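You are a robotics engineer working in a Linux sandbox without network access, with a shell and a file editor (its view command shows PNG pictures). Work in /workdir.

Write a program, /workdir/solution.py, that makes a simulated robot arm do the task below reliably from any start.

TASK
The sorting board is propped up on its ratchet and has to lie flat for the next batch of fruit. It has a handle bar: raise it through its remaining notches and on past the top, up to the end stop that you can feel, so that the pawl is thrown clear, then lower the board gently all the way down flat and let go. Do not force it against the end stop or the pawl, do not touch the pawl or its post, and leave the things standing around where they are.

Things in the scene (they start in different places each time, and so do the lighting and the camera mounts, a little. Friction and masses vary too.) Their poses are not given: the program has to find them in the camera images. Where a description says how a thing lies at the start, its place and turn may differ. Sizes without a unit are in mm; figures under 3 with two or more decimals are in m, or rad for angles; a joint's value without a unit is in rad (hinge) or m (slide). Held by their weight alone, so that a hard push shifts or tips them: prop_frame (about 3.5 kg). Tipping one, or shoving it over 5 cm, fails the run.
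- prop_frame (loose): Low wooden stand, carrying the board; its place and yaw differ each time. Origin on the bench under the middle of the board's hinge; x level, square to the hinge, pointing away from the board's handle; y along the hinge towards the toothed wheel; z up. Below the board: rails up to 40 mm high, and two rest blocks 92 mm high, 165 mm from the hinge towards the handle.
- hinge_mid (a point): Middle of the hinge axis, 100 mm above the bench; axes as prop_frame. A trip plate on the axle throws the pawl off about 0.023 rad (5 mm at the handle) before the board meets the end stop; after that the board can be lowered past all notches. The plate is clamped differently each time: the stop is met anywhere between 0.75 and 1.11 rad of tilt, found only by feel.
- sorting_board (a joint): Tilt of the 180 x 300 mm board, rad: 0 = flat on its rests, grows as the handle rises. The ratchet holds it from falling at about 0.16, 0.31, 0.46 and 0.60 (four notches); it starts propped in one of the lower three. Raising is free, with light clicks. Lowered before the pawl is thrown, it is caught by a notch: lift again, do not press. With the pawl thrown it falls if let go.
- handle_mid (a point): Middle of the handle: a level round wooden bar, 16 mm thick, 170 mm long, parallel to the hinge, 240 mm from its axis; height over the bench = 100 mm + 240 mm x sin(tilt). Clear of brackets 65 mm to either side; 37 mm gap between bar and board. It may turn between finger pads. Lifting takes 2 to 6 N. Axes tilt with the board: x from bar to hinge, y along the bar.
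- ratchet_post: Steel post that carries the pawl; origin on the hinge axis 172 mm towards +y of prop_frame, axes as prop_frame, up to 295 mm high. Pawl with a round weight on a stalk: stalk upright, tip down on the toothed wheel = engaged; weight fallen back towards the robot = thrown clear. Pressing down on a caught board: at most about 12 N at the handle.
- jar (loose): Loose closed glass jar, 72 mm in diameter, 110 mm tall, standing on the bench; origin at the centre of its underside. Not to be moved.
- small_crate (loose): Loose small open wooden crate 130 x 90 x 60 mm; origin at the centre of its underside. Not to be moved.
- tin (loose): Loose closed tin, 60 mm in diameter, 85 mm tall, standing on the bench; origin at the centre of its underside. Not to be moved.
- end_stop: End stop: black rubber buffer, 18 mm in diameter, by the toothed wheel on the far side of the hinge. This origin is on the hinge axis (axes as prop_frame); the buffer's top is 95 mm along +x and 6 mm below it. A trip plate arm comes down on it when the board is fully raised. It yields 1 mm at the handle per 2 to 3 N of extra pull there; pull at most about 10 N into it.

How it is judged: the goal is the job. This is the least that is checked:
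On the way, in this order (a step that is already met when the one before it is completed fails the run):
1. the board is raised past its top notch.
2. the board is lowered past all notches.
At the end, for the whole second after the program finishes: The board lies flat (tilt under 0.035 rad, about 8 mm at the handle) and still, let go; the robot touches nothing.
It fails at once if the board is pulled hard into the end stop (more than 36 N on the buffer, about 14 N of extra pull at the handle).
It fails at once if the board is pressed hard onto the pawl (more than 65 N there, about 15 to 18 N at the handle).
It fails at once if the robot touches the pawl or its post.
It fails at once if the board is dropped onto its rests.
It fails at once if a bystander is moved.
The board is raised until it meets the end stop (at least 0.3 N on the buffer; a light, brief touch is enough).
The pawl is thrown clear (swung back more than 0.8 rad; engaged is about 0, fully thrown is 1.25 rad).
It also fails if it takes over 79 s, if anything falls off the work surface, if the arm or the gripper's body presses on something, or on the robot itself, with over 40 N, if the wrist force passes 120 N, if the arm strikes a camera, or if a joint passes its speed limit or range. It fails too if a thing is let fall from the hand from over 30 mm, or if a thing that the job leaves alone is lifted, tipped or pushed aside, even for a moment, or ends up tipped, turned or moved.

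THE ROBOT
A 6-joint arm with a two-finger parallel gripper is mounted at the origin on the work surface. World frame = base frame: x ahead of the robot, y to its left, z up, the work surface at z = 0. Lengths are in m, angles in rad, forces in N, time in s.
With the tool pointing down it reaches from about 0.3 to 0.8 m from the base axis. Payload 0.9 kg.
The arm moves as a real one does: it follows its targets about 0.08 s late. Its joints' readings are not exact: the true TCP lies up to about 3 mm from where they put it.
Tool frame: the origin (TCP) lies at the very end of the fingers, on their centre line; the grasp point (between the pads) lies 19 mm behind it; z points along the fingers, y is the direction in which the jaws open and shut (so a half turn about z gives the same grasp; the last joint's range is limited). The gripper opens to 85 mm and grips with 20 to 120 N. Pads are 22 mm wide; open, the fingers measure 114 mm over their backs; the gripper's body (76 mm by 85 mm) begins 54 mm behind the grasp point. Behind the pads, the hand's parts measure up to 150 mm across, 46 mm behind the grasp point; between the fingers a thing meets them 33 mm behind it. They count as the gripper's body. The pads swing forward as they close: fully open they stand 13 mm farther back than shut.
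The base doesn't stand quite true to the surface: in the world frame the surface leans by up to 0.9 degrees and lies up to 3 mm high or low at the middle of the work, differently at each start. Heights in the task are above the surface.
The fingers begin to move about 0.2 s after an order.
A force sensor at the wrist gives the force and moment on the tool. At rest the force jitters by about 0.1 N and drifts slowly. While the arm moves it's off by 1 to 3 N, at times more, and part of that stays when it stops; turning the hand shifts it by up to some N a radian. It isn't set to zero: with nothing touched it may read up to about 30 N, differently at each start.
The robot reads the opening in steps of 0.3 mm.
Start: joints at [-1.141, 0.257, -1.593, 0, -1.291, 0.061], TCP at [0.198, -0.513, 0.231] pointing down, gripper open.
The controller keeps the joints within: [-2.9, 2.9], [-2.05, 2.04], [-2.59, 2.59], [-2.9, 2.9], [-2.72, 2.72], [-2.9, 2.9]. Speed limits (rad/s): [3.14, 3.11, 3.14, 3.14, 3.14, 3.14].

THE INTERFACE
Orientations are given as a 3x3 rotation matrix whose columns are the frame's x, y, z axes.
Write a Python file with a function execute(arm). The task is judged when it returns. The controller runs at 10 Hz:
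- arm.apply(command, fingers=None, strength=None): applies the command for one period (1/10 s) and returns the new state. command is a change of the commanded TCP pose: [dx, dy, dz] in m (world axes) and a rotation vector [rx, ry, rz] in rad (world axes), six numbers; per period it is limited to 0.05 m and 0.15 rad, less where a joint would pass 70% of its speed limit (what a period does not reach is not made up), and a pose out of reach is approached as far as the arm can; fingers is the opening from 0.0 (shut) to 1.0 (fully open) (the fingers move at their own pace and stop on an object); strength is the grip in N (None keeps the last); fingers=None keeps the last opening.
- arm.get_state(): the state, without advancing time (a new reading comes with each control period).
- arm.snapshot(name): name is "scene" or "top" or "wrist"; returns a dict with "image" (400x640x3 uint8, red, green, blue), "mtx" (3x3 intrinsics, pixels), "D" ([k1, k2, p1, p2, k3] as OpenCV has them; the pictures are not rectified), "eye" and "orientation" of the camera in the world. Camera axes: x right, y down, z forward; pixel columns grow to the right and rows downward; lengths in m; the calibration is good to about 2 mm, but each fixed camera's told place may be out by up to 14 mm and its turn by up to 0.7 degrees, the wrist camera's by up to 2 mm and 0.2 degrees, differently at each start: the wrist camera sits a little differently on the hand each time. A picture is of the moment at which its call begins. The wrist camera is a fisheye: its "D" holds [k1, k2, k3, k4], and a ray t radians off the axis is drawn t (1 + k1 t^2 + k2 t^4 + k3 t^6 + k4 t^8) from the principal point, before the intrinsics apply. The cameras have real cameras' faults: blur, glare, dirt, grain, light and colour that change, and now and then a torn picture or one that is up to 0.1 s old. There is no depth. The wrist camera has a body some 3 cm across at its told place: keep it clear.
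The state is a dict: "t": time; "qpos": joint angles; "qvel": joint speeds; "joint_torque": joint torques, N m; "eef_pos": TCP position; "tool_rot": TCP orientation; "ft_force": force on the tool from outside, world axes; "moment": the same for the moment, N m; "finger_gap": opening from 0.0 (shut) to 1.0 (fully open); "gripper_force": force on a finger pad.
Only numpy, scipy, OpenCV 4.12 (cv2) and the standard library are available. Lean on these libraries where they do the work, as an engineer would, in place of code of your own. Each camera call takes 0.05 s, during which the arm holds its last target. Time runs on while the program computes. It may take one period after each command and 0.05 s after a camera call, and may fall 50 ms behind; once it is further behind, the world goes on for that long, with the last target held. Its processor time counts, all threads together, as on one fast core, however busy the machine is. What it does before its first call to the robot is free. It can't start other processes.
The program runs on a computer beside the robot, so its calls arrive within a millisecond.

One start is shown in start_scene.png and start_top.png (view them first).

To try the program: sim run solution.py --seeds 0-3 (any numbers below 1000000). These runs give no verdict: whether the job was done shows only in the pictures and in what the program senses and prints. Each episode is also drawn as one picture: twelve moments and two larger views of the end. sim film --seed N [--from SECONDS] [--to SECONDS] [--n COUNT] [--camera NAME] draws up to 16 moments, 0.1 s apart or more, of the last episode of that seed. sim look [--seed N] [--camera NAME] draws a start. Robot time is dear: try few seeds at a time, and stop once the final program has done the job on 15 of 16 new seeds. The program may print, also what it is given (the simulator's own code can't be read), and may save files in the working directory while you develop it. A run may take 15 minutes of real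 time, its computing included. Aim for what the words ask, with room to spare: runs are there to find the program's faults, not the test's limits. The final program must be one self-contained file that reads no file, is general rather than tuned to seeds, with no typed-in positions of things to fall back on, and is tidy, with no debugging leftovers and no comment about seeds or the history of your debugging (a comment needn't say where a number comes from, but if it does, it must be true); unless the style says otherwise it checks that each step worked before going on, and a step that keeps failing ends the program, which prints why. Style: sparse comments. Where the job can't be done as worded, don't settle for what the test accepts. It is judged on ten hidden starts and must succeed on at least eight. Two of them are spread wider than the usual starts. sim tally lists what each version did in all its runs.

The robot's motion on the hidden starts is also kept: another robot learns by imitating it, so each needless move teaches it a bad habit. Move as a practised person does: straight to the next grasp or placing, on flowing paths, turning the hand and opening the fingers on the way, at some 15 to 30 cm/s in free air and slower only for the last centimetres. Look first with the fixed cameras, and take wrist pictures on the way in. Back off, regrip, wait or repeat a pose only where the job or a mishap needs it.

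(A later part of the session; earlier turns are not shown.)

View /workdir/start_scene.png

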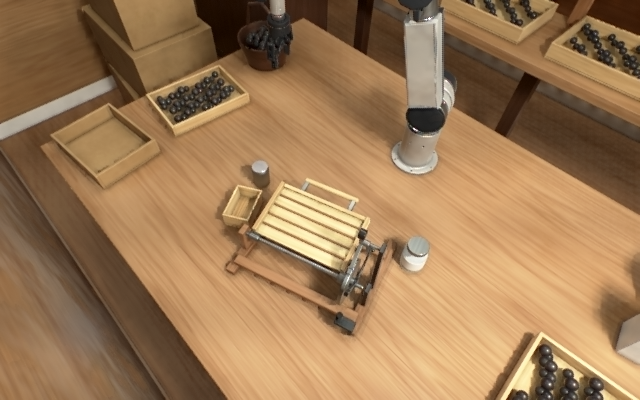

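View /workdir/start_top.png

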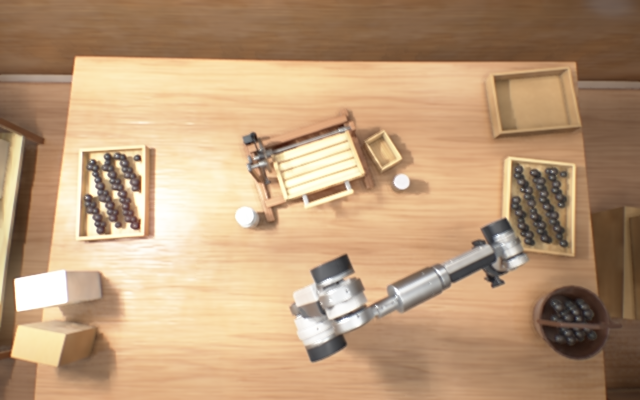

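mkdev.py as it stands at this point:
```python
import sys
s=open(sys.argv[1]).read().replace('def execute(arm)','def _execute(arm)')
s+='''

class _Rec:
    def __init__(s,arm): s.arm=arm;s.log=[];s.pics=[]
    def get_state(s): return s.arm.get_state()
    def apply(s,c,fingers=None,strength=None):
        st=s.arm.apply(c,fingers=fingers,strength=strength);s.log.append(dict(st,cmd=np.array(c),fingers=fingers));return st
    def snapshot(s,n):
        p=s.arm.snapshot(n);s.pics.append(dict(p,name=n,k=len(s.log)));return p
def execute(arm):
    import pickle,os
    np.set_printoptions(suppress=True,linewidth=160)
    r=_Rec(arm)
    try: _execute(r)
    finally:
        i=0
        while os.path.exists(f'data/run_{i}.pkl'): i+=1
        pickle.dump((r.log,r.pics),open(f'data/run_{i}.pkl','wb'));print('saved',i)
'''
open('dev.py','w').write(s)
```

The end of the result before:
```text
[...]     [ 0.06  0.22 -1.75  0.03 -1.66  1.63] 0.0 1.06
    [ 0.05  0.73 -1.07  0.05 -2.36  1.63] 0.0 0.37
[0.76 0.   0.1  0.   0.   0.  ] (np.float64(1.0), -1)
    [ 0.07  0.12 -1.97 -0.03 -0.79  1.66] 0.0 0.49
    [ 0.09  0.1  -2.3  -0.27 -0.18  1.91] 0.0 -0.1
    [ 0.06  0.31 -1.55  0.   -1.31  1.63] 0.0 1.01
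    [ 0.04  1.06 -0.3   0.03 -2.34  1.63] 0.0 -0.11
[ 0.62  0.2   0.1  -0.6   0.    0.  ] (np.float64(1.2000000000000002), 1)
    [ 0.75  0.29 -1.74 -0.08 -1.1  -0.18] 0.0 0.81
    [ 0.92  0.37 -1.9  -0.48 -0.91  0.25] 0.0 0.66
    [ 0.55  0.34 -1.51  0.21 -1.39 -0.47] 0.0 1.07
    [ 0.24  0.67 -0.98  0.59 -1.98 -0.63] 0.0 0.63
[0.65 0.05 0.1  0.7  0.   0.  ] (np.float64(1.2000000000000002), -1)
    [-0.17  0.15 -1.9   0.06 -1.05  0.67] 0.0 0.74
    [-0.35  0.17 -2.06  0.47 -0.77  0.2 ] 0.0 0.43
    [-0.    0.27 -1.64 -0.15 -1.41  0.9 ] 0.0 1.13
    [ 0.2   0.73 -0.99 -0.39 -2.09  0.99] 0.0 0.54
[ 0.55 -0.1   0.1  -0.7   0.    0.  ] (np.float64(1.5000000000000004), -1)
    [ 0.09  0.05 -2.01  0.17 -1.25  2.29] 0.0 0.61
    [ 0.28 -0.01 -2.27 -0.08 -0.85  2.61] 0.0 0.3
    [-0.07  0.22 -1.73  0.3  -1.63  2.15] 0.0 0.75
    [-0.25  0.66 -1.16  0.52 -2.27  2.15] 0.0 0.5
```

```bash
cd /workdir; python3 mkdev.py v1.py; sim run dev.py --seeds 2
```

```text
seed 2: ran (24.74 s, 0.54 s of it while the program computed)
  peaks (forces smoothed over 0.04 s; joint_speed as a share of its limit): {'wrist_N': 22.81, 'joint_speed': 0.27}
  printed:
    [ 0.6637 -0.0086  0.1001  0.114   0.31   -0.    ] (np.float64(1.3000000000000003), -1)
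    0.133 [ 0.6605 -0.0248  0.0929  0.0993  0.3153  0.0022] [ 0.4334 -0.0476  0.1674] 0.65
    0.099 [ 0.6603 -0.0245  0.0931  0.099   0.314   0.0019] [ 0.4331 -0.0472  0.1672] 0.68
    0.072 [ 0.6605 -0.0249  0.0929  0.0969  0.3116  0.0022] [ 0.4332 -0.0472  0.1665] 0.69
    0.05 [ 0.6602 -0.0247  0.0932  0.096   0.3147  0.005 ] [ 0.4331 -0.047   0.1675] 0.7
    0.033 [ 0.661  -0.0254  0.0925  0.095   0.3116  0.004 ] [ 0.4336 -0.0474  0.1661] 0.62
    0.02 [ 0.6609 -0.0248  0.0929  0.0978  0.3097  0.0034] [ 0.4335 -0.0474  0.1661] 0.65
    still [ 0.6613 -0.0254  0.0927  0.0961  0.311   0.0013] [ 0.4338 -0.0474  0.1662] 0.6046511627906976
    4.89 v   0 tilt 0.312 f [ 0.08 -0.09  0.03] sh [0. 0. 0.] err [-0.16 -0.31  0.26] 39.2 0.0
    4.99 v   0 tilt 0.312 f [0.01 0.06 0.05] sh [ 0. -0.  0.] err [-0.17 -0.32  0.26] 39.2 0.0
    5.09 v   0 tilt 0.312 f [0.08 0.07 0.07] sh [ 0. -0.  0.] err [-0.15 -0.32  0.27] 26.5 0.0
    5.19 v   0 tilt 0.312 f [ 0.16 -0.01  0.06] sh [0. 0. 0.] err [-0.16 -0.32  0.28] 22.1 0.0
    5.29 v   0 tilt 0.312 f [0.01 0.05 0.14] sh [0. 0. 0.] err [-0.16 -0.33  0.27] 19.5 0.0
    5.39 v   0 tilt 0.312 f [-0.08 -0.05  0.07] sh [0. 0. 0.] err [-0.16 -0.2   0.25] 16.9 0.0
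    5.49 v   0 tilt 0.312 f [-5.15  0.68  0.84] sh [ 0.  0. -0.] err [-0.44 -0.21  0.05] 15.1 25.5
    5.59 v   0 tilt 0.312 f [-5.76  0.68  0.86] sh [-0.1  0.  -0. ] err [-0.29 -0.22  0.05] 14.5 38.9
    5.69 v   0 tilt 0.312 f [-5.77  0.76  0.99] sh [-0.3  0.  -0. ] err [-0.12 -0.25  0.06] 14.5 38.9
    5.79 v   0 tilt 0.312 f [-4.77  0.64  1.27] sh [-0.5  0.1 -0. ] err [ 0.05 -0.26  0.04] 14.5 38.9
    5.94 v  20 tilt 0.320 f [ 1.81 -0.26 -0.49] sh [-0.6  0.1 -0. ] err [ 0.28 -0.27 -1.86] 14.5 38.9
    6.04 v  40 tilt 0.337 f [ 6.78  2.24 -3.38] sh [-0.6  0.1 -0. ] err [ 0.25 -0.33 -2.54] 14.5 39.0
    6.14 v  60 tilt 0.362 f [ 5.34  0.25 -3.57] sh [-0.4  0.1 -0. ] err [ 0.06 -0.34 -3.66] 14.5 39.1
    6.24 v  80 tilt 0.395 f [ 4.63  0.72 -3.68] sh [-0.2  0.2 -0. ] err [-0.1  -0.3  -5.36] 14.5 39.2
    6.34 v 100 tilt 0.437 f [ 3.57  1.74 -3.8 ] sh [-0.1  0.2 -0.1] err [-0.28 -0.33 -6.97] 14.5 39.2
    6.44 v 100 tilt 0.478 f [ 1.4   1.2  -3.07] sh [ 0.   0.2 -0.1] err [-0.56 -0.39 -7.31] 14.5 39.3
    6.54 v 100 tilt 0.520 f [ 0.63  0.69 -2.75] sh [ 0.1  0.3 -0.1] err [-0.77 -0.41 -7.65] 14.5 39.3
    6.64 v  99 tilt 0.561 f [-1.32  0.99 -3.94] sh [ 0.1  0.3 -0. ] err [-0.97 -0.42 -7.76] 14.5 39.3
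    6.74 v  87 tilt 0.597 f [-1.81  1.34 -2.73] sh [ 0.1  0.3 -0. ] err [-1.17 -0.39 -7.1 ] 14.5 39.4
    6.84 v  74 tilt 0.628 f [-3.32  1.39 -2.43] sh [ 0.   0.4 -0. ] err [-1.36 -0.42 -6.41] 14.5 39.4
    6.94 v  61 tilt 0.653 f [-4.07  1.77 -2.49] sh [-0.1  0.4 -0. ] err [-1.45 -0.44 -5.54] 14.5 39.5
    7.04 v  47 tilt 0.673 f [-4.25  1.87 -2.83] sh [-0.2  0.4 -0. ] err [-1.5  -0.45 -4.62] 14.5 39.4
    7.14 v  33 tilt 0.687 f [-4.12  1.72 -2.02] sh [-0.3  0.5 -0. ] err [-1.52 -0.48 -3.6 ] 14.5 39.5
    7.24 v  17 tilt 0.694 f [-4.92  1.25 -2.67] sh [-0.4  0.6 -0. ] err [-1.52 -0.54 -2.5 ] 14.5 39.5
    7.34 v  10 tilt 0.698 f [-4.53  1.91 -3.26] sh [-0.6  0.6 -0. ] err [-1.43 -0.58 -1.84] 14.5 39.4
    7.44 v  10 tilt 0.702 f [-4.28  1.4  -2.9 ] sh [-0.7  0.6 -0. ] err [-1.3  -0.65 -1.32] 14.5 39.4
    7.54 v  10 tilt 0.706 f [-4.59  0.53 -3.15] sh [-0.8  0.7 -0.1] err [-1.18 -0.7  -0.91] 14.5 39.4
    7.64 v  10 tilt 0.710 f [-4.62  0.07 -3.03] sh [-1.   0.7 -0.1] err [-1.07 -0.73 -0.83] 14.5 39.4
    7.74 v  10 tilt 0.715 f [-4.32 -0.21 -3.25] sh [-1.1  0.7 -0.1] err [-0.95 -0.75 -0.73] 14.5 39.4
    7.84 v  10 tilt 0.719 f [-4.49 -0.58 -3.56] sh [-1.2  0.7 -0.1] err [-0.82 -0.73 -0.62] 14.5 39.4
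    7.94 v  10 tilt 0.723 f [-4.48 -0.73 -3.18] sh [-1.4  0.7 -0.1] err [-0.7  -0.7  -0.56] 14.5 39.4
    8.04 v  10 tilt 0.727 f [-4.37 -0.62 -2.94] sh [-1.5  0.7 -0.1] err [-0.59 -0.68 -0.45] 14.5 39.4
    8.14 v  10 tilt 0.731 f [-4.59 -0.99 -2.89] sh [-1.6  0.6 -0.1] err [-0.48 -0.65 -0.38] 14.5 39.4
    8.24 v  10 tilt 0.735 f [-4.22 -1.28 -3.27] sh [-1.8  0.6 -0.1] err [-0.36 -0.61 -0.32] 14.5 39.4
    8.34 v  10 tilt 0.740 f [-3.85 -1.71 -3.15] sh [-1.9  0.6 -0.1] err [-0.22 -0.58 -0.24] 14.5 39.4
    8.44 v  10 tilt 0.744 f [-2.92 -2.31 -2.86] sh [-2.   0.5 -0.1] err [-0.14 -0.54 -0.21] 14.5 39.4
    8.54 v  10 tilt 0.748 f [-2.51 -2.17 -3.01] sh [-2.1  0.5 -0.1] err [-0.07 -0.42 -0.18] 14.5 39.3
    8.64 v  10 tilt 0.752 f [-2.06 -2.65 -2.99] sh [-2.2  0.4 -0.1] err [-0.01 -0.38 -0.18] 14.5 39.3
    8.74 v  10 tilt 0.756 f [-1.24 -2.13 -3.16] sh [-2.2  0.3 -0.1] err [ 0.05 -0.27 -0.16] 14.5 39.3
    8.84 v  10 tilt 0.760 f [-1.26 -2.08 -2.87] sh [-2.3  0.2 -0.1] err [ 0.06 -0.21 -0.13] 14.5 39.3
    8.94 v  10 tilt 0.765 f [-0.27 -1.59 -3.04] sh [-2.3  0.2 -0.1] err [ 0.09 -0.16 -0.14] 14.5 39.3
    9.04 v  10 tilt 0.769 f [-0.02 -1.39 -3.04] sh [-2.3  0.1 -0.2] err [ 0.06 -0.1  -0.16] 14.5 39.3
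    9.14 v  10 tilt 0.773 f [ 0.47 -1.24 -3.01] sh [-2.3  0.1 -0.2] err [ 0.05 -0.06 -0.15] 14.5 39.3
    9.24 v  10 tilt 0.777 f [ 0.92 -0.58 -3.16] sh [-2.3  0.1 -0.2] err [ 0.01 -0.01 -0.16] 14.5 39.3
    9.34 v  10 tilt 0.781 f [ 0.84 -0.06 -2.72] sh [-2.3  0.  -0.2] err [-0.03  0.01 -0.18] 14.5 39.3
    9.44 v  10 tilt 0.785 f [ 0.96  0.12 -2.69] sh [-2.2  0.  -0.2] err [-0.08  0.03 -0.17] 14.5 39.3
    9.54 v  10 tilt 0.790 f [ 1.05  0.23 -3.11] sh [-2.2  0.  -0.2] err [-0.12  0.02 -0.18] 14.5 39.3
    9.64 v  10 tilt 0.794 f [ 0.95  0.7  -2.51] sh [-2.2  0.  -0.2] err [-0.18  0.01 -0.18] 14.5 39.3
    9.74 v  10 tilt 0.798 f [ 1.27  1.25 -2.68] sh [-2.2  0.1 -0.2] err [-0.22  0.   -0.22] 14.5 39.3
    9.84 v  10 tilt 0.802 f [ 0.91  1.62 -2.89] sh [-2.1  0.1 -0.2] err [-0.27 -0.03 -0.21] 14.5 39.3
    9.94 v  10 tilt 0.806 f [ 0.97  1.54 -3.2 ] sh [-2.1  0.2 -0.2] err [-0.31 -0.08 -0.22] 14.5 39.3
    10.04 v  10 tilt 0.810 f [ 0.5   2.16 -2.82] sh [-2.1  0.2 -0.3] err [-0.36 -0.14 -0.23] 14.5 39.3
    10.14 v  10 tilt 0.815 f [ 0.83  2.   -2.98] sh [-2.   0.3 -0.3] err [-0.39 -0.18 -0.25] 14.5 39.3
    10.24 v  10 tilt 0.819 f [ 0.25  1.67 -2.94] sh [-2.   0.3 -0.3] err [-0.43 -0.24 -0.26] 14.5 39.3
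    10.34 v  10 tilt 0.823 f [ 0.07  2.02 -2.82] sh [-2.   0.4 -0.3] err [-0.45 -0.3  -0.23] 14.5 39.3
    10.44 v  10 tilt 0.827 f [-0.06  1.8  -2.73] sh [-2.   0.4 -0.3] err [-0.47 -0.33 -0.24] 14.5 39.3
    10.54 v  10 tilt 0.831 f [-0.4   1.73 -2.99] sh [-2.   0.5 -0.3] err [-0.47 -0.38 -0.23] 14.5 39.3
    10.64 v  10 tilt 0.835 f [-0.35  1.55 -2.86] sh [-2.   0.5 -0.3] err [-0.46 -0.44 -0.23] 14.5 39.3
    10.74 v  10 tilt 0.840 f [-0.56  1.48 -2.74] sh [-2.   0.6 -0.3] err [-0.46 -0.47 -0.26] 14.5 39.3
    10.84 v  10 tilt 0.844 f [-1.04  0.72 -2.95] sh [-2.   0.6 -0.3] err [-0.46 -0.48 -0.24] 14.5 39.3
    10.94 v  10 tilt 0.848 f [-1.04  0.51 -2.94] sh [-2.1  0.7 -0.3] err [-0.46 -0.52 -0.25] 14.5 39.3
    11.04 v  10 tilt 0.852 f [-1.16  0.37 -2.87] sh [-2.1  0.7 -0.3] err [-0.43 -0.51 -0.24] 14.5 39.3
    11.14 v  10 tilt 0.856 f [-1.18  0.44 -2.96] sh [-2.1  0.7 -0.3] err [-0.43 -0.52 -0.23] 14.5 39.3
    11.24 v  10 tilt 0.860 f [-1.57  0.06 -2.81] sh [-2.2  0.7 -0.4] err [-0.4  -0.52 -0.23] 14.5 39.3
    11.34 v  10 tilt 0.865 f [-1.35 -0.18 -2.95] sh [-2.2  0.7 -0.4] err [-0.36 -0.51 -0.24] 14.5 39.3
    11.44 v  10 tilt 0.869 f [-1.36 -0.49 -2.96] sh [-2.2  0.7 -0.4] err [-0.33 -0.48 -0.23] 14.5 39.3
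    11.54 v  10 tilt 0.873 f [-1.12 -0.71 -2.89] sh [-2.3  0.7 -0.4] err [-0.3  -0.46 -0.24] 14.5 39.3
    11.64 v  10 tilt 0.877 f [-0.78 -0.33 -3.07] sh [-2.3  0.7 -0.4] err [-0.28 -0.42 -0.22] 14.5 39.3
    11.74 v  10 tilt 0.881 f [-0.83 -0.5  -2.67] sh [-2.3  0.6 -0.4] err [-0.26 -0.41 -0.23] 14.5 39.3
    11.84 v  10 tilt 0.885 f [-0.52 -0.82 -2.52] sh [-2.4  0.6 -0.4] err [-0.27 -0.41 -0.24] 14.5 39.3
    11.94 v  10 tilt 0.890 f [-0.64 -0.87 -2.45] sh [-2.4  0.6 -0.4] err [-0.24 -0.37 -0.25] 14.5 39.3
    12.04 v  10 tilt 0.894 f [-0.31 -0.79 -2.61] sh [-2.4  0.6 -0.4] err [-0.26 -0.31 -0.23] 14.5 39.3
    12.14 v  10 tilt 0.898 f [-0.01 -0.44 -3.34] sh [-2.4  0.6 -0.4] err [-0.26 -0.27 -0.28] 14.5 39.3
    12.24 v  10 tilt 0.902 f [ 0.13 -0.54 -3.05] sh [-2.4  0.5 -0.4] err [-0.28 -0.26 -0.28] 14.5 39.3
    12.34 v  10 tilt 0.906 f [-0.08 -0.45 -2.81] sh [-2.4  0.5 -0.5] err [-0.3  -0.24 -0.27] 14.5 39.3
    12.44 v  10 tilt 0.910 f [-0.06 -0.29 -2.79] sh [-2.4  0.5 -0.5] err [-0.31 -0.21 -0.26] 14.5 39.3
    12.54 v  10 tilt 0.915 f [-0.1  -0.1  -3.01] sh [-2.4  0.5 -0.5] err [-0.32 -0.2  -0.25] 14.5 39.3
    12.64 v  10 tilt 0.919 f [-0.62 -0.06 -3.08] sh [-2.4  0.5 -0.5] err [-0.33 -0.19 -0.26] 14.5 39.3
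    12.74 v  10 tilt 0.923 f [-0.32  0.35 -2.74] sh [-2.4  0.5 -0.5] err [-0.32 -0.17 -0.24] 14.5 39.3
    12.84 v  10 tilt 0.927 f [-0.47  0.75 -2.84] sh [-2.4  0.5 -0.5] err [-0.32 -0.17 -0.26] 14.5 39.3
    12.94 v  10 tilt 0.931 f [-0.44  0.51 -2.92] sh [-2.4  0.5 -0.5] err [-0.32 -0.19 -0.26] 14.5 39.3
    13.04 v  10 tilt 0.935 f [-0.1   0.88 -2.9 ] sh [-2.4  0.6 -0.5] err [-0.35 -0.21 -0.24] 14.5 39.3
    13.14 v  10 tilt 0.940 f [-0.33  0.81 -2.78] sh [-2.4  0.6 -0.5] err [-0.34 -0.22 -0.26] 14.5 39.3
    13.24 v  10 tilt 0.944 f [-0.23  0.95 -3.07] sh [-2.4  0.6 -0.5] err [-0.33 -0.24 -0.27] 14.5 39.3
    13.34 v  10 tilt 0.948 f [-0.13  0.92 -2.87] sh [-2.4  0.6 -0.6] err [-0.37 -0.24 -0.27] 14.5 39.3
    13.44 v  10 tilt 0.952 f [-0.29  0.88 -2.99] sh [-2.4  0.7 -0.6] err [-0.35 -0.28 -0.28] 14.5 39.3
    13.54 v  10 tilt 0.956 f [-0.54  1.15 -3.1 ] sh [-2.5  0.7 -0.6] err [-0.37 -0.28 -0.26] 14.5 39.3
    13.64 v  10 tilt 0.960 f [-0.09  1.03 -2.57] sh [-2.5  0.7 -0.6] err [-0.36 -0.32 -0.26] 14.5 39.3
    13.74 v  10 tilt 0.965 f [ 0.17  0.76 -2.98] sh [-2.5  0.7 -0.6] err [-0.37 -0.35 -0.28] 14.5 39.3
    13.84 v  10 tilt 0.969 f [ 0.07  0.6  -2.61] sh [-2.5  0.8 -0.6] err [-0.4  -0.35 -0.28] 14.5 39.3
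    13.94 v  10 tilt 0.973 f [-0.02  0.85 -2.6 ] sh [-2.5  0.8 -0.6] err [-0.41 -0.33 -0.26] 14.5 39.3
    14.04 v  10 tilt 0.977 f [-0.28  0.85 -2.88] sh [-2.5  0.8 -0.6] err [-0.43 -0.37 -0.27] 14.5 39.3
    14.14 v  10 tilt 0.981 f [-0.5   0.79 -2.35] sh [-2.5  0.8 -0.6] err [-0.44 -0.38 -0.26] 14.5 39.3
    14.24 v  10 tilt 0.985 f [-0.39  0.63 -2.76] sh [-2.5  0.9 -0.7] err [-0.42 -0.4  -0.3 ] 14.5 39.3
    14.34 v  10 tilt 0.990 f [-0.19  0.75 -2.71] sh [-2.5  0.9 -0.7] err [-0.42 -0.4  -0.28] 14.5 39.3
    14.44 v  10 tilt 0.994 f [-0.83  0.28 -2.48] sh [-2.5  0.9 -0.7] err [-0.44 -0.41 -0.29] 14.5 39.3
    14.54 v  10 tilt 0.998 f [-0.76  0.12 -2.97] sh [-2.5  0.9 -0.7] err [-0.4  -0.41 -0.28] 14.5 39.3
    14.64 v  10 tilt 1.002 f [-0.8   0.47 -2.42] sh [-2.5  0.9 -0.7] err [-0.41 -0.39 -0.27] 14.5 39.3
    14.74 v  10 tilt 1.006 f [-0.68  0.03 -2.5 ] sh [-2.5  0.9 -0.7] err [-0.4  -0.39 -0.29] 14.5 39.3
    14.84 v  10 tilt 1.010 f [-0.6  -0.21 -2.87] sh [-2.6  0.9 -0.7] err [-0.39 -0.38 -0.3 ] 14.5 39.3
    14.94 v  10 tilt 1.015 f [-0.64 -0.35 -2.78] sh [-2.6  0.9 -0.7] err [-0.38 -0.36 -0.29] 14.5 39.3
    15.04 v  10 tilt 1.019 f [-0.95 -0.1  -2.76] sh [-2.6  0.9 -0.7] err [-0.38 -0.35 -0.29] 14.5 39.3
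    15.14 v  10 tilt 1.023 f [-0.92  0.04 -2.65] sh [-2.6  0.9 -0.7] err [-0.37 -0.34 -0.31] 14.5 39.3
    15.24 v  10 tilt 1.027 f [-0.8  -0.03 -2.79] sh [-2.6  0.9 -0.8] err [-0.34 -0.31 -0.31] 14.5 39.3
    15.34 v  10 tilt 1.031 f [-0.63  0.08 -2.47] sh [-2.7  0.9 -0.8] err [-0.35 -0.31 -0.29] 14.5 39.3
    15.44 v  10 tilt 1.035 f [-0.62  0.03 -2.18] sh [-2.7  0.9 -0.8] err [-0.35 -0.32 -0.3 ] 14.5 39.3
    15.54 v  10 tilt 1.040 f [-0.7   0.06 -2.9 ] sh [-2.7  0.9 -0.8] err [-0.33 -0.29 -0.32] 14.5 39.3
    15.64 v  10 tilt 1.044 f [-0.62 -0.06 -4.21] sh [-2.7  0.9 -0.8] err [-0.32 -0.29 -0.43] 14.5 39.1
    15.74 v  10 tilt 1.048 f [-0.46 -0.08 -5.71] sh [-2.7  0.9 -0.8] err [-0.33 -0.29 -0.59] 14.5 39.0
    15.84 v  10 tilt 1.052 f [-0.46  0.13 -7.42] sh [-2.7  0.9 -0.8] err [-0.35 -0.28 -0.68] 14.5 39.0
    15.99 v -20 tilt 1.044 f [-4.21  0.19 -6.  ] sh [-2.8  0.9 -0.8] err [-0.51 -0.29  1.46] 14.5 39.3
    16.09 v -40 tilt 1.027 f [-9.2   0.69 -1.34] sh [-2.9  0.9 -0.8] err [-0.46 -0.28  2.79] 14.5 39.8
    16.19 v -60 tilt 1.002 f [-6.71  1.39 -0.31] sh [-3.2  0.9 -0.7] err [-0.17 -0.44  4.67] 14.5 39.8
    16.29 v -80 tilt 0.969 f [-5.33 -1.47 -0.28] sh [-3.4  1.  -0.6] err [ 0.06 -0.56  6.31] 14.5 39.8
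    16.39 v-100 tilt 0.927 f [-4.55 -5.04 -0.52] sh [-3.6  0.9 -0.4] err [ 0.27 -0.63  7.87] 14.5 39.7
    16.49 v-100 tilt 0.885 f [-1.39 -5.39 -0.9 ] sh [-3.7  0.8 -0.3] err [ 0.53 -0.59  8.16] 14.5 39.6
    16.59 v-100 tilt 0.844 f [-0.21 -4.47 -0.88] sh [-3.8  0.6 -0.1] err [ 0.74 -0.52  8.26] 14.5 39.6
    16.69 v-100 tilt 0.802 f [ 0.13 -3.56 -1.85] sh [-3.8  0.5  0. ] err [ 0.88 -0.45  8.22] 14.5 39.6
    16.79 v -95 tilt 0.763 f [ 0.97 -3.8  -1.76] sh [-3.8  0.4  0.2] err [ 1.01 -0.43  7.89] 14.5 39.6
    16.89 v -82 tilt 0.728 f [ 1.33 -3.69 -1.44] sh [-3.8  0.3  0.3] err [ 1.13 -0.37  7.14] 14.5 39.5
    16.99 v -69 tilt 0.700 f [ 3.42 -3.22 -2.07] sh [-3.7  0.2  0.4] err [ 1.24 -0.3   6.33] 14.5 39.5
    17.09 v -56 tilt 0.677 f [ 2.68 -2.16 -1.76] sh [-3.6  0.1  0.5] err [ 1.25 -0.25  5.43] 14.5 39.5
    17.19 v -42 tilt 0.659 f [ 2.26 -3.27 -2.06] sh [-3.5  0.   0.6] err [ 1.3  -0.19  4.41] 14.5 39.5
    17.29 v -27 tilt 0.648 f [ 5.4  -3.11 -2.05] sh [-3.4 -0.1  0.6] err [ 1.34 -0.07  3.08] 14.5 39.5
    17.39 v -15 tilt 0.641 f [ 7.68 -1.87 -2.21] sh [-3.3 -0.2  0.6] err [1.26 0.05 2.11] 14.5 39.5
    17.49 v -15 tilt 0.635 f [ 7.11 -1.52 -2.17] sh [-3.  -0.2  0.7] err [0.97 0.14 2.02] 14.5 39.5
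    17.59 v -15 tilt 0.629 f [ 7.65 -0.95 -1.68] sh [-2.8 -0.3  0.7] err [0.77 0.2  1.72] 14.5 39.5
    17.69 v -15 tilt 0.623 f [ 7.61 -0.45 -1.99] sh [-2.6 -0.3  0.7] err [0.56 0.22 1.69] 14.5 39.5
    17.79 v -15 tilt 0.616 f [ 6.56 -0.14 -2.07] sh [-2.4 -0.3  0.7] err [0.36 0.22 1.68] 14.5 39.5
    17.89 v -15 tilt 0.610 f [ 6.9   0.41 -2.13] sh [-2.2 -0.3  0.7] err [0.16 0.25 1.59] 14.5 39.5
    17.99 v -15 tilt 0.604 f [ 6.81  0.84 -1.88] sh [-2.  -0.3  0.7] err [-0.02  0.19  1.55] 14.5 39.5
    18.09 v -15 tilt 0.598 f [ 6.52  1.21 -1.66] sh [-1.7 -0.3  0.7] err [-0.2   0.18  1.54] 14.5 39.5
    18.19 v -15 tilt 0.591 f [ 6.12  1.65 -1.36] sh [-1.5 -0.3  0.8] err [-0.38  0.12  1.49] 14.5 39.5
    18.29 v -15 tilt 0.585 f [ 5.24  2.37 -1.47] sh [-1.4 -0.2  0.8] err [-0.52  0.07  1.44] 14.5 39.6
    18.39 v -15 tilt 0.579 f [ 4.33  2.42 -1.88] sh [-1.2 -0.1  0.8] err [-0.68 -0.02  1.37] 14.5 39.6
    18.49 v -15 tilt 0.573 f [ 3.42  2.75 -1.95] sh [-1.1 -0.1  0.8] err [-0.78 -0.09  1.32] 14.5 39.6
    18.59 v -15 tilt 0.566 f [ 2.39  2.84 -2.15] sh [-1.   0.   0.8] err [-0.86 -0.21  1.31] 14.5 39.6
    18.69 v -15 tilt 0.560 f [ 1.36  2.2  -1.36] sh [-0.9  0.1  0.8] err [-0.9  -0.29  1.28] 14.5 39.7
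    18.79 v -15 tilt 0.554 f [ 0.37  2.76 -1.55] sh [-0.8  0.2  0.8] err [-0.91 -0.38  1.3 ] 14.5 39.7
    18.89 v -35 tilt 0.539 f [-1.78  2.49 -1.67] sh [-0.8  0.2  0.8] err [-0.96 -0.45  2.41] 14.5 39.8
    18.99 v -55 tilt 0.516 f [-2.64  2.28 -1.55] sh [-0.8  0.3  0.8] err [-0.93 -0.51  3.56] 14.5 39.8
    19.09 v -75 tilt 0.485 f [-2.09  1.23 -2.22] sh [-0.9  0.4  0.9] err [-0.83 -0.6   4.95] 14.5 39.8
    19.19 v -95 tilt 0.446 f [-1.7   1.21 -1.31] sh [-0.9  0.4  0.9] err [-0.7  -0.65  6.45] 14.5 39.8
    19.29 v-100 tilt 0.404 f [-0.    0.81 -1.64] sh [-0.9  0.5  0.9] err [-0.51 -0.72  7.06] 14.5 39.7
    19.39 v-100 tilt 0.362 f [ 1.15  1.13 -2.19] sh [-0.9  0.5  1. ] err [-0.35 -0.72  7.37] 14.5 39.7
    19.49 v-100 tilt 0.321 f [ 1.53  0.61 -2.21] sh [-0.8  0.5  1. ] err [-0.25 -0.77  7.53] 14.5 39.7
    19.59 v-100 tilt 0.279 f [ 1.3   0.62 -2.35] sh [-0.7  0.5  1. ] err [-0.13 -0.76  7.63] 14.5 39.7
    19.69 v-100 tilt 0.237 f [ 1.53  0.27 -2.29] sh [-0.7  0.6  1.1] err [-0.03 -0.73  7.69] 14.5 39.6
    19.79 v-100 tilt 0.196 f [ 1.58  1.16 -1.87] sh [-0.6  0.6  1.1] err [ 0.09 -0.7   7.8 ] 14.5 39.6
    19.89 v -92 tilt 0.157 f [ 1.75  1.58 -2.5 ] sh [-0.5  0.6  1.1] err [ 0.2  -0.73  7.38] 14.5 39.6
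    19.99 v -79 tilt 0.124 f [ 2.59  0.55 -2.5 ] sh [-0.4  0.6  1.1] err [ 0.34 -0.72  6.65] 14.5 39.6
    20.09 v -66 tilt 0.097 f [ 2.71  1.55 -2.38] sh [-0.3  0.7  1.1] err [ 0.39 -0.72  5.79] 14.5 39.6
    20.19 v -53 tilt 0.075 f [ 2.91  1.59 -2.2 ] sh [-0.2  0.7  1.1] err [ 0.44 -0.75  4.9 ] 14.5 39.6
    20.29 v -39 tilt 0.058 f [ 2.63  1.05 -2.37] sh [-0.1  0.8  1.2] err [ 0.48 -0.74  3.94] 14.5 39.6
    20.39 v -24 tilt 0.048 f [ 3.33  0.96 -2.67] sh [0.  0.8 1.2] err [ 0.51 -0.75  2.92] 14.5 39.5
    20.49 v -10 tilt 0.044 f [ 3.59  0.35 -2.46] sh [0.1 0.8 1.2] err [ 0.47 -0.76  1.8 ] 14.5 39.5
    20.59 v -10 tilt 0.040 f [ 2.9  -0.88 -2.34] sh [0.2 0.8 1.2] err [ 0.39 -0.72  1.71] 14.5 39.6
    20.69 v -10 tilt 0.036 f [ 3.09 -1.37 -2.59] sh [0.3 0.8 1.2] err [ 0.32 -0.68  1.65] 14.5 39.6
    20.79 v -10 tilt 0.032 f [ 2.79 -1.68 -2.33] sh [0.4 0.8 1.1] err [ 0.25 -0.62  1.56] 14.5 39.6
    20.89 v -10 tilt 0.028 f [ 2.62 -2.49 -2.29] sh [0.5 0.7 1.1] err [ 0.16 -0.55  1.49] 14.5 39.6
    20.99 v -10 tilt 0.023 f [ 2.56 -2.32 -2.32] sh [0.6 0.6 1.1] err [ 0.09 -0.48  1.44] 14.5 39.6
    21.09 v -10 tilt 0.019 f [ 2.63 -1.91 -2.31] sh [0.7 0.6 1.1] err [ 0.04 -0.39  1.4 ] 14.5 39.6
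    21.19 v -10 tilt 0.015 f [ 1.91 -2.06 -2.14] sh [0.7 0.5 1.1] err [-0.05 -0.32  1.37] 14.5 39.6
    21.29 v -10 tilt 0.011 f [ 1.96 -1.72 -2.15] sh [0.8 0.4 1.1] err [-0.04 -0.26  1.41] 14.5 39.6
    21.39 v -10 tilt 0.007 f [ 1.76 -1.65 -2.35] sh [0.9 0.4 1.1] err [-0.11 -0.2   1.39] 14.5 39.6
    21.49 v -10 tilt 0.003 f [ 1.52 -1.44 -2.23] sh [0.9 0.3 1.1] err [-0.15 -0.17  1.42] 14.5 39.6
    21.59 v -10 tilt -0.002 f [-2.18 -0.29  4.86] sh [1.  0.3 1.1] err [-0.12 -0.13  1.52] 14.5 40.5
    21.69 v   0 tilt -0.002 f [-8.02  1.56 17.12] sh [0.9 0.3 1.1] err [ 0.01 -0.13  1.37] 14.5 41.6
    21.79 v   0 tilt -0.002 f [-8.56  1.76 18.93] sh [0.7 0.3 1.1] err [ 0.23 -0.18  1.32] 14.5 41.8
    21.89 v   0 tilt -0.002 f [-8.6   1.99 21.07] sh [0.4 0.4 1.1] err [ 0.47 -0.24  1.29] 14.5 41.9
    22.04 v   0 tilt -0.002 f [-7.08  2.1  18.68] sh [0.2 0.5 1.1] err [ 0.75 -0.3   1.33] 14.5 41.7
    22.14 v   0 tilt -0.002 f [-5.64  1.67 16.91] sh [-0.1  0.5  1.1] err [ 0.96 -0.35  1.36] 14.5 41.5
    22.24 v   0 tilt -0.002 f [-0.32 -0.53 -0.54] sh [-0.2  0.6  1.1] err [-0.18 -0.19  0.18] 27.8 0.0
    22.34 v   0 tilt -0.002 f [-0.05 -0.37 -0.11] sh [-0.2  0.6  1.1] err [-0.59 -0.1  -0.12] 39.0 0.0
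    22.44 v   0 tilt -0.002 f [-0.23 -0.5  -0.27] sh [-0.2  0.5  1.1] err [-0.59 -0.09 -0.12] 39.2 0.0
    22.54 v   0 tilt -0.002 f [-0.25 -0.49 -0.21] sh [-0.2  0.5  1.1] err [-0.44 -0.11 -0.09] 39.2 0.0
    saved 0
seed 2 drawn, picture: /workdir/pics/film_18_2.png
1 run
```

View /workdir/pics/film_18_2.png

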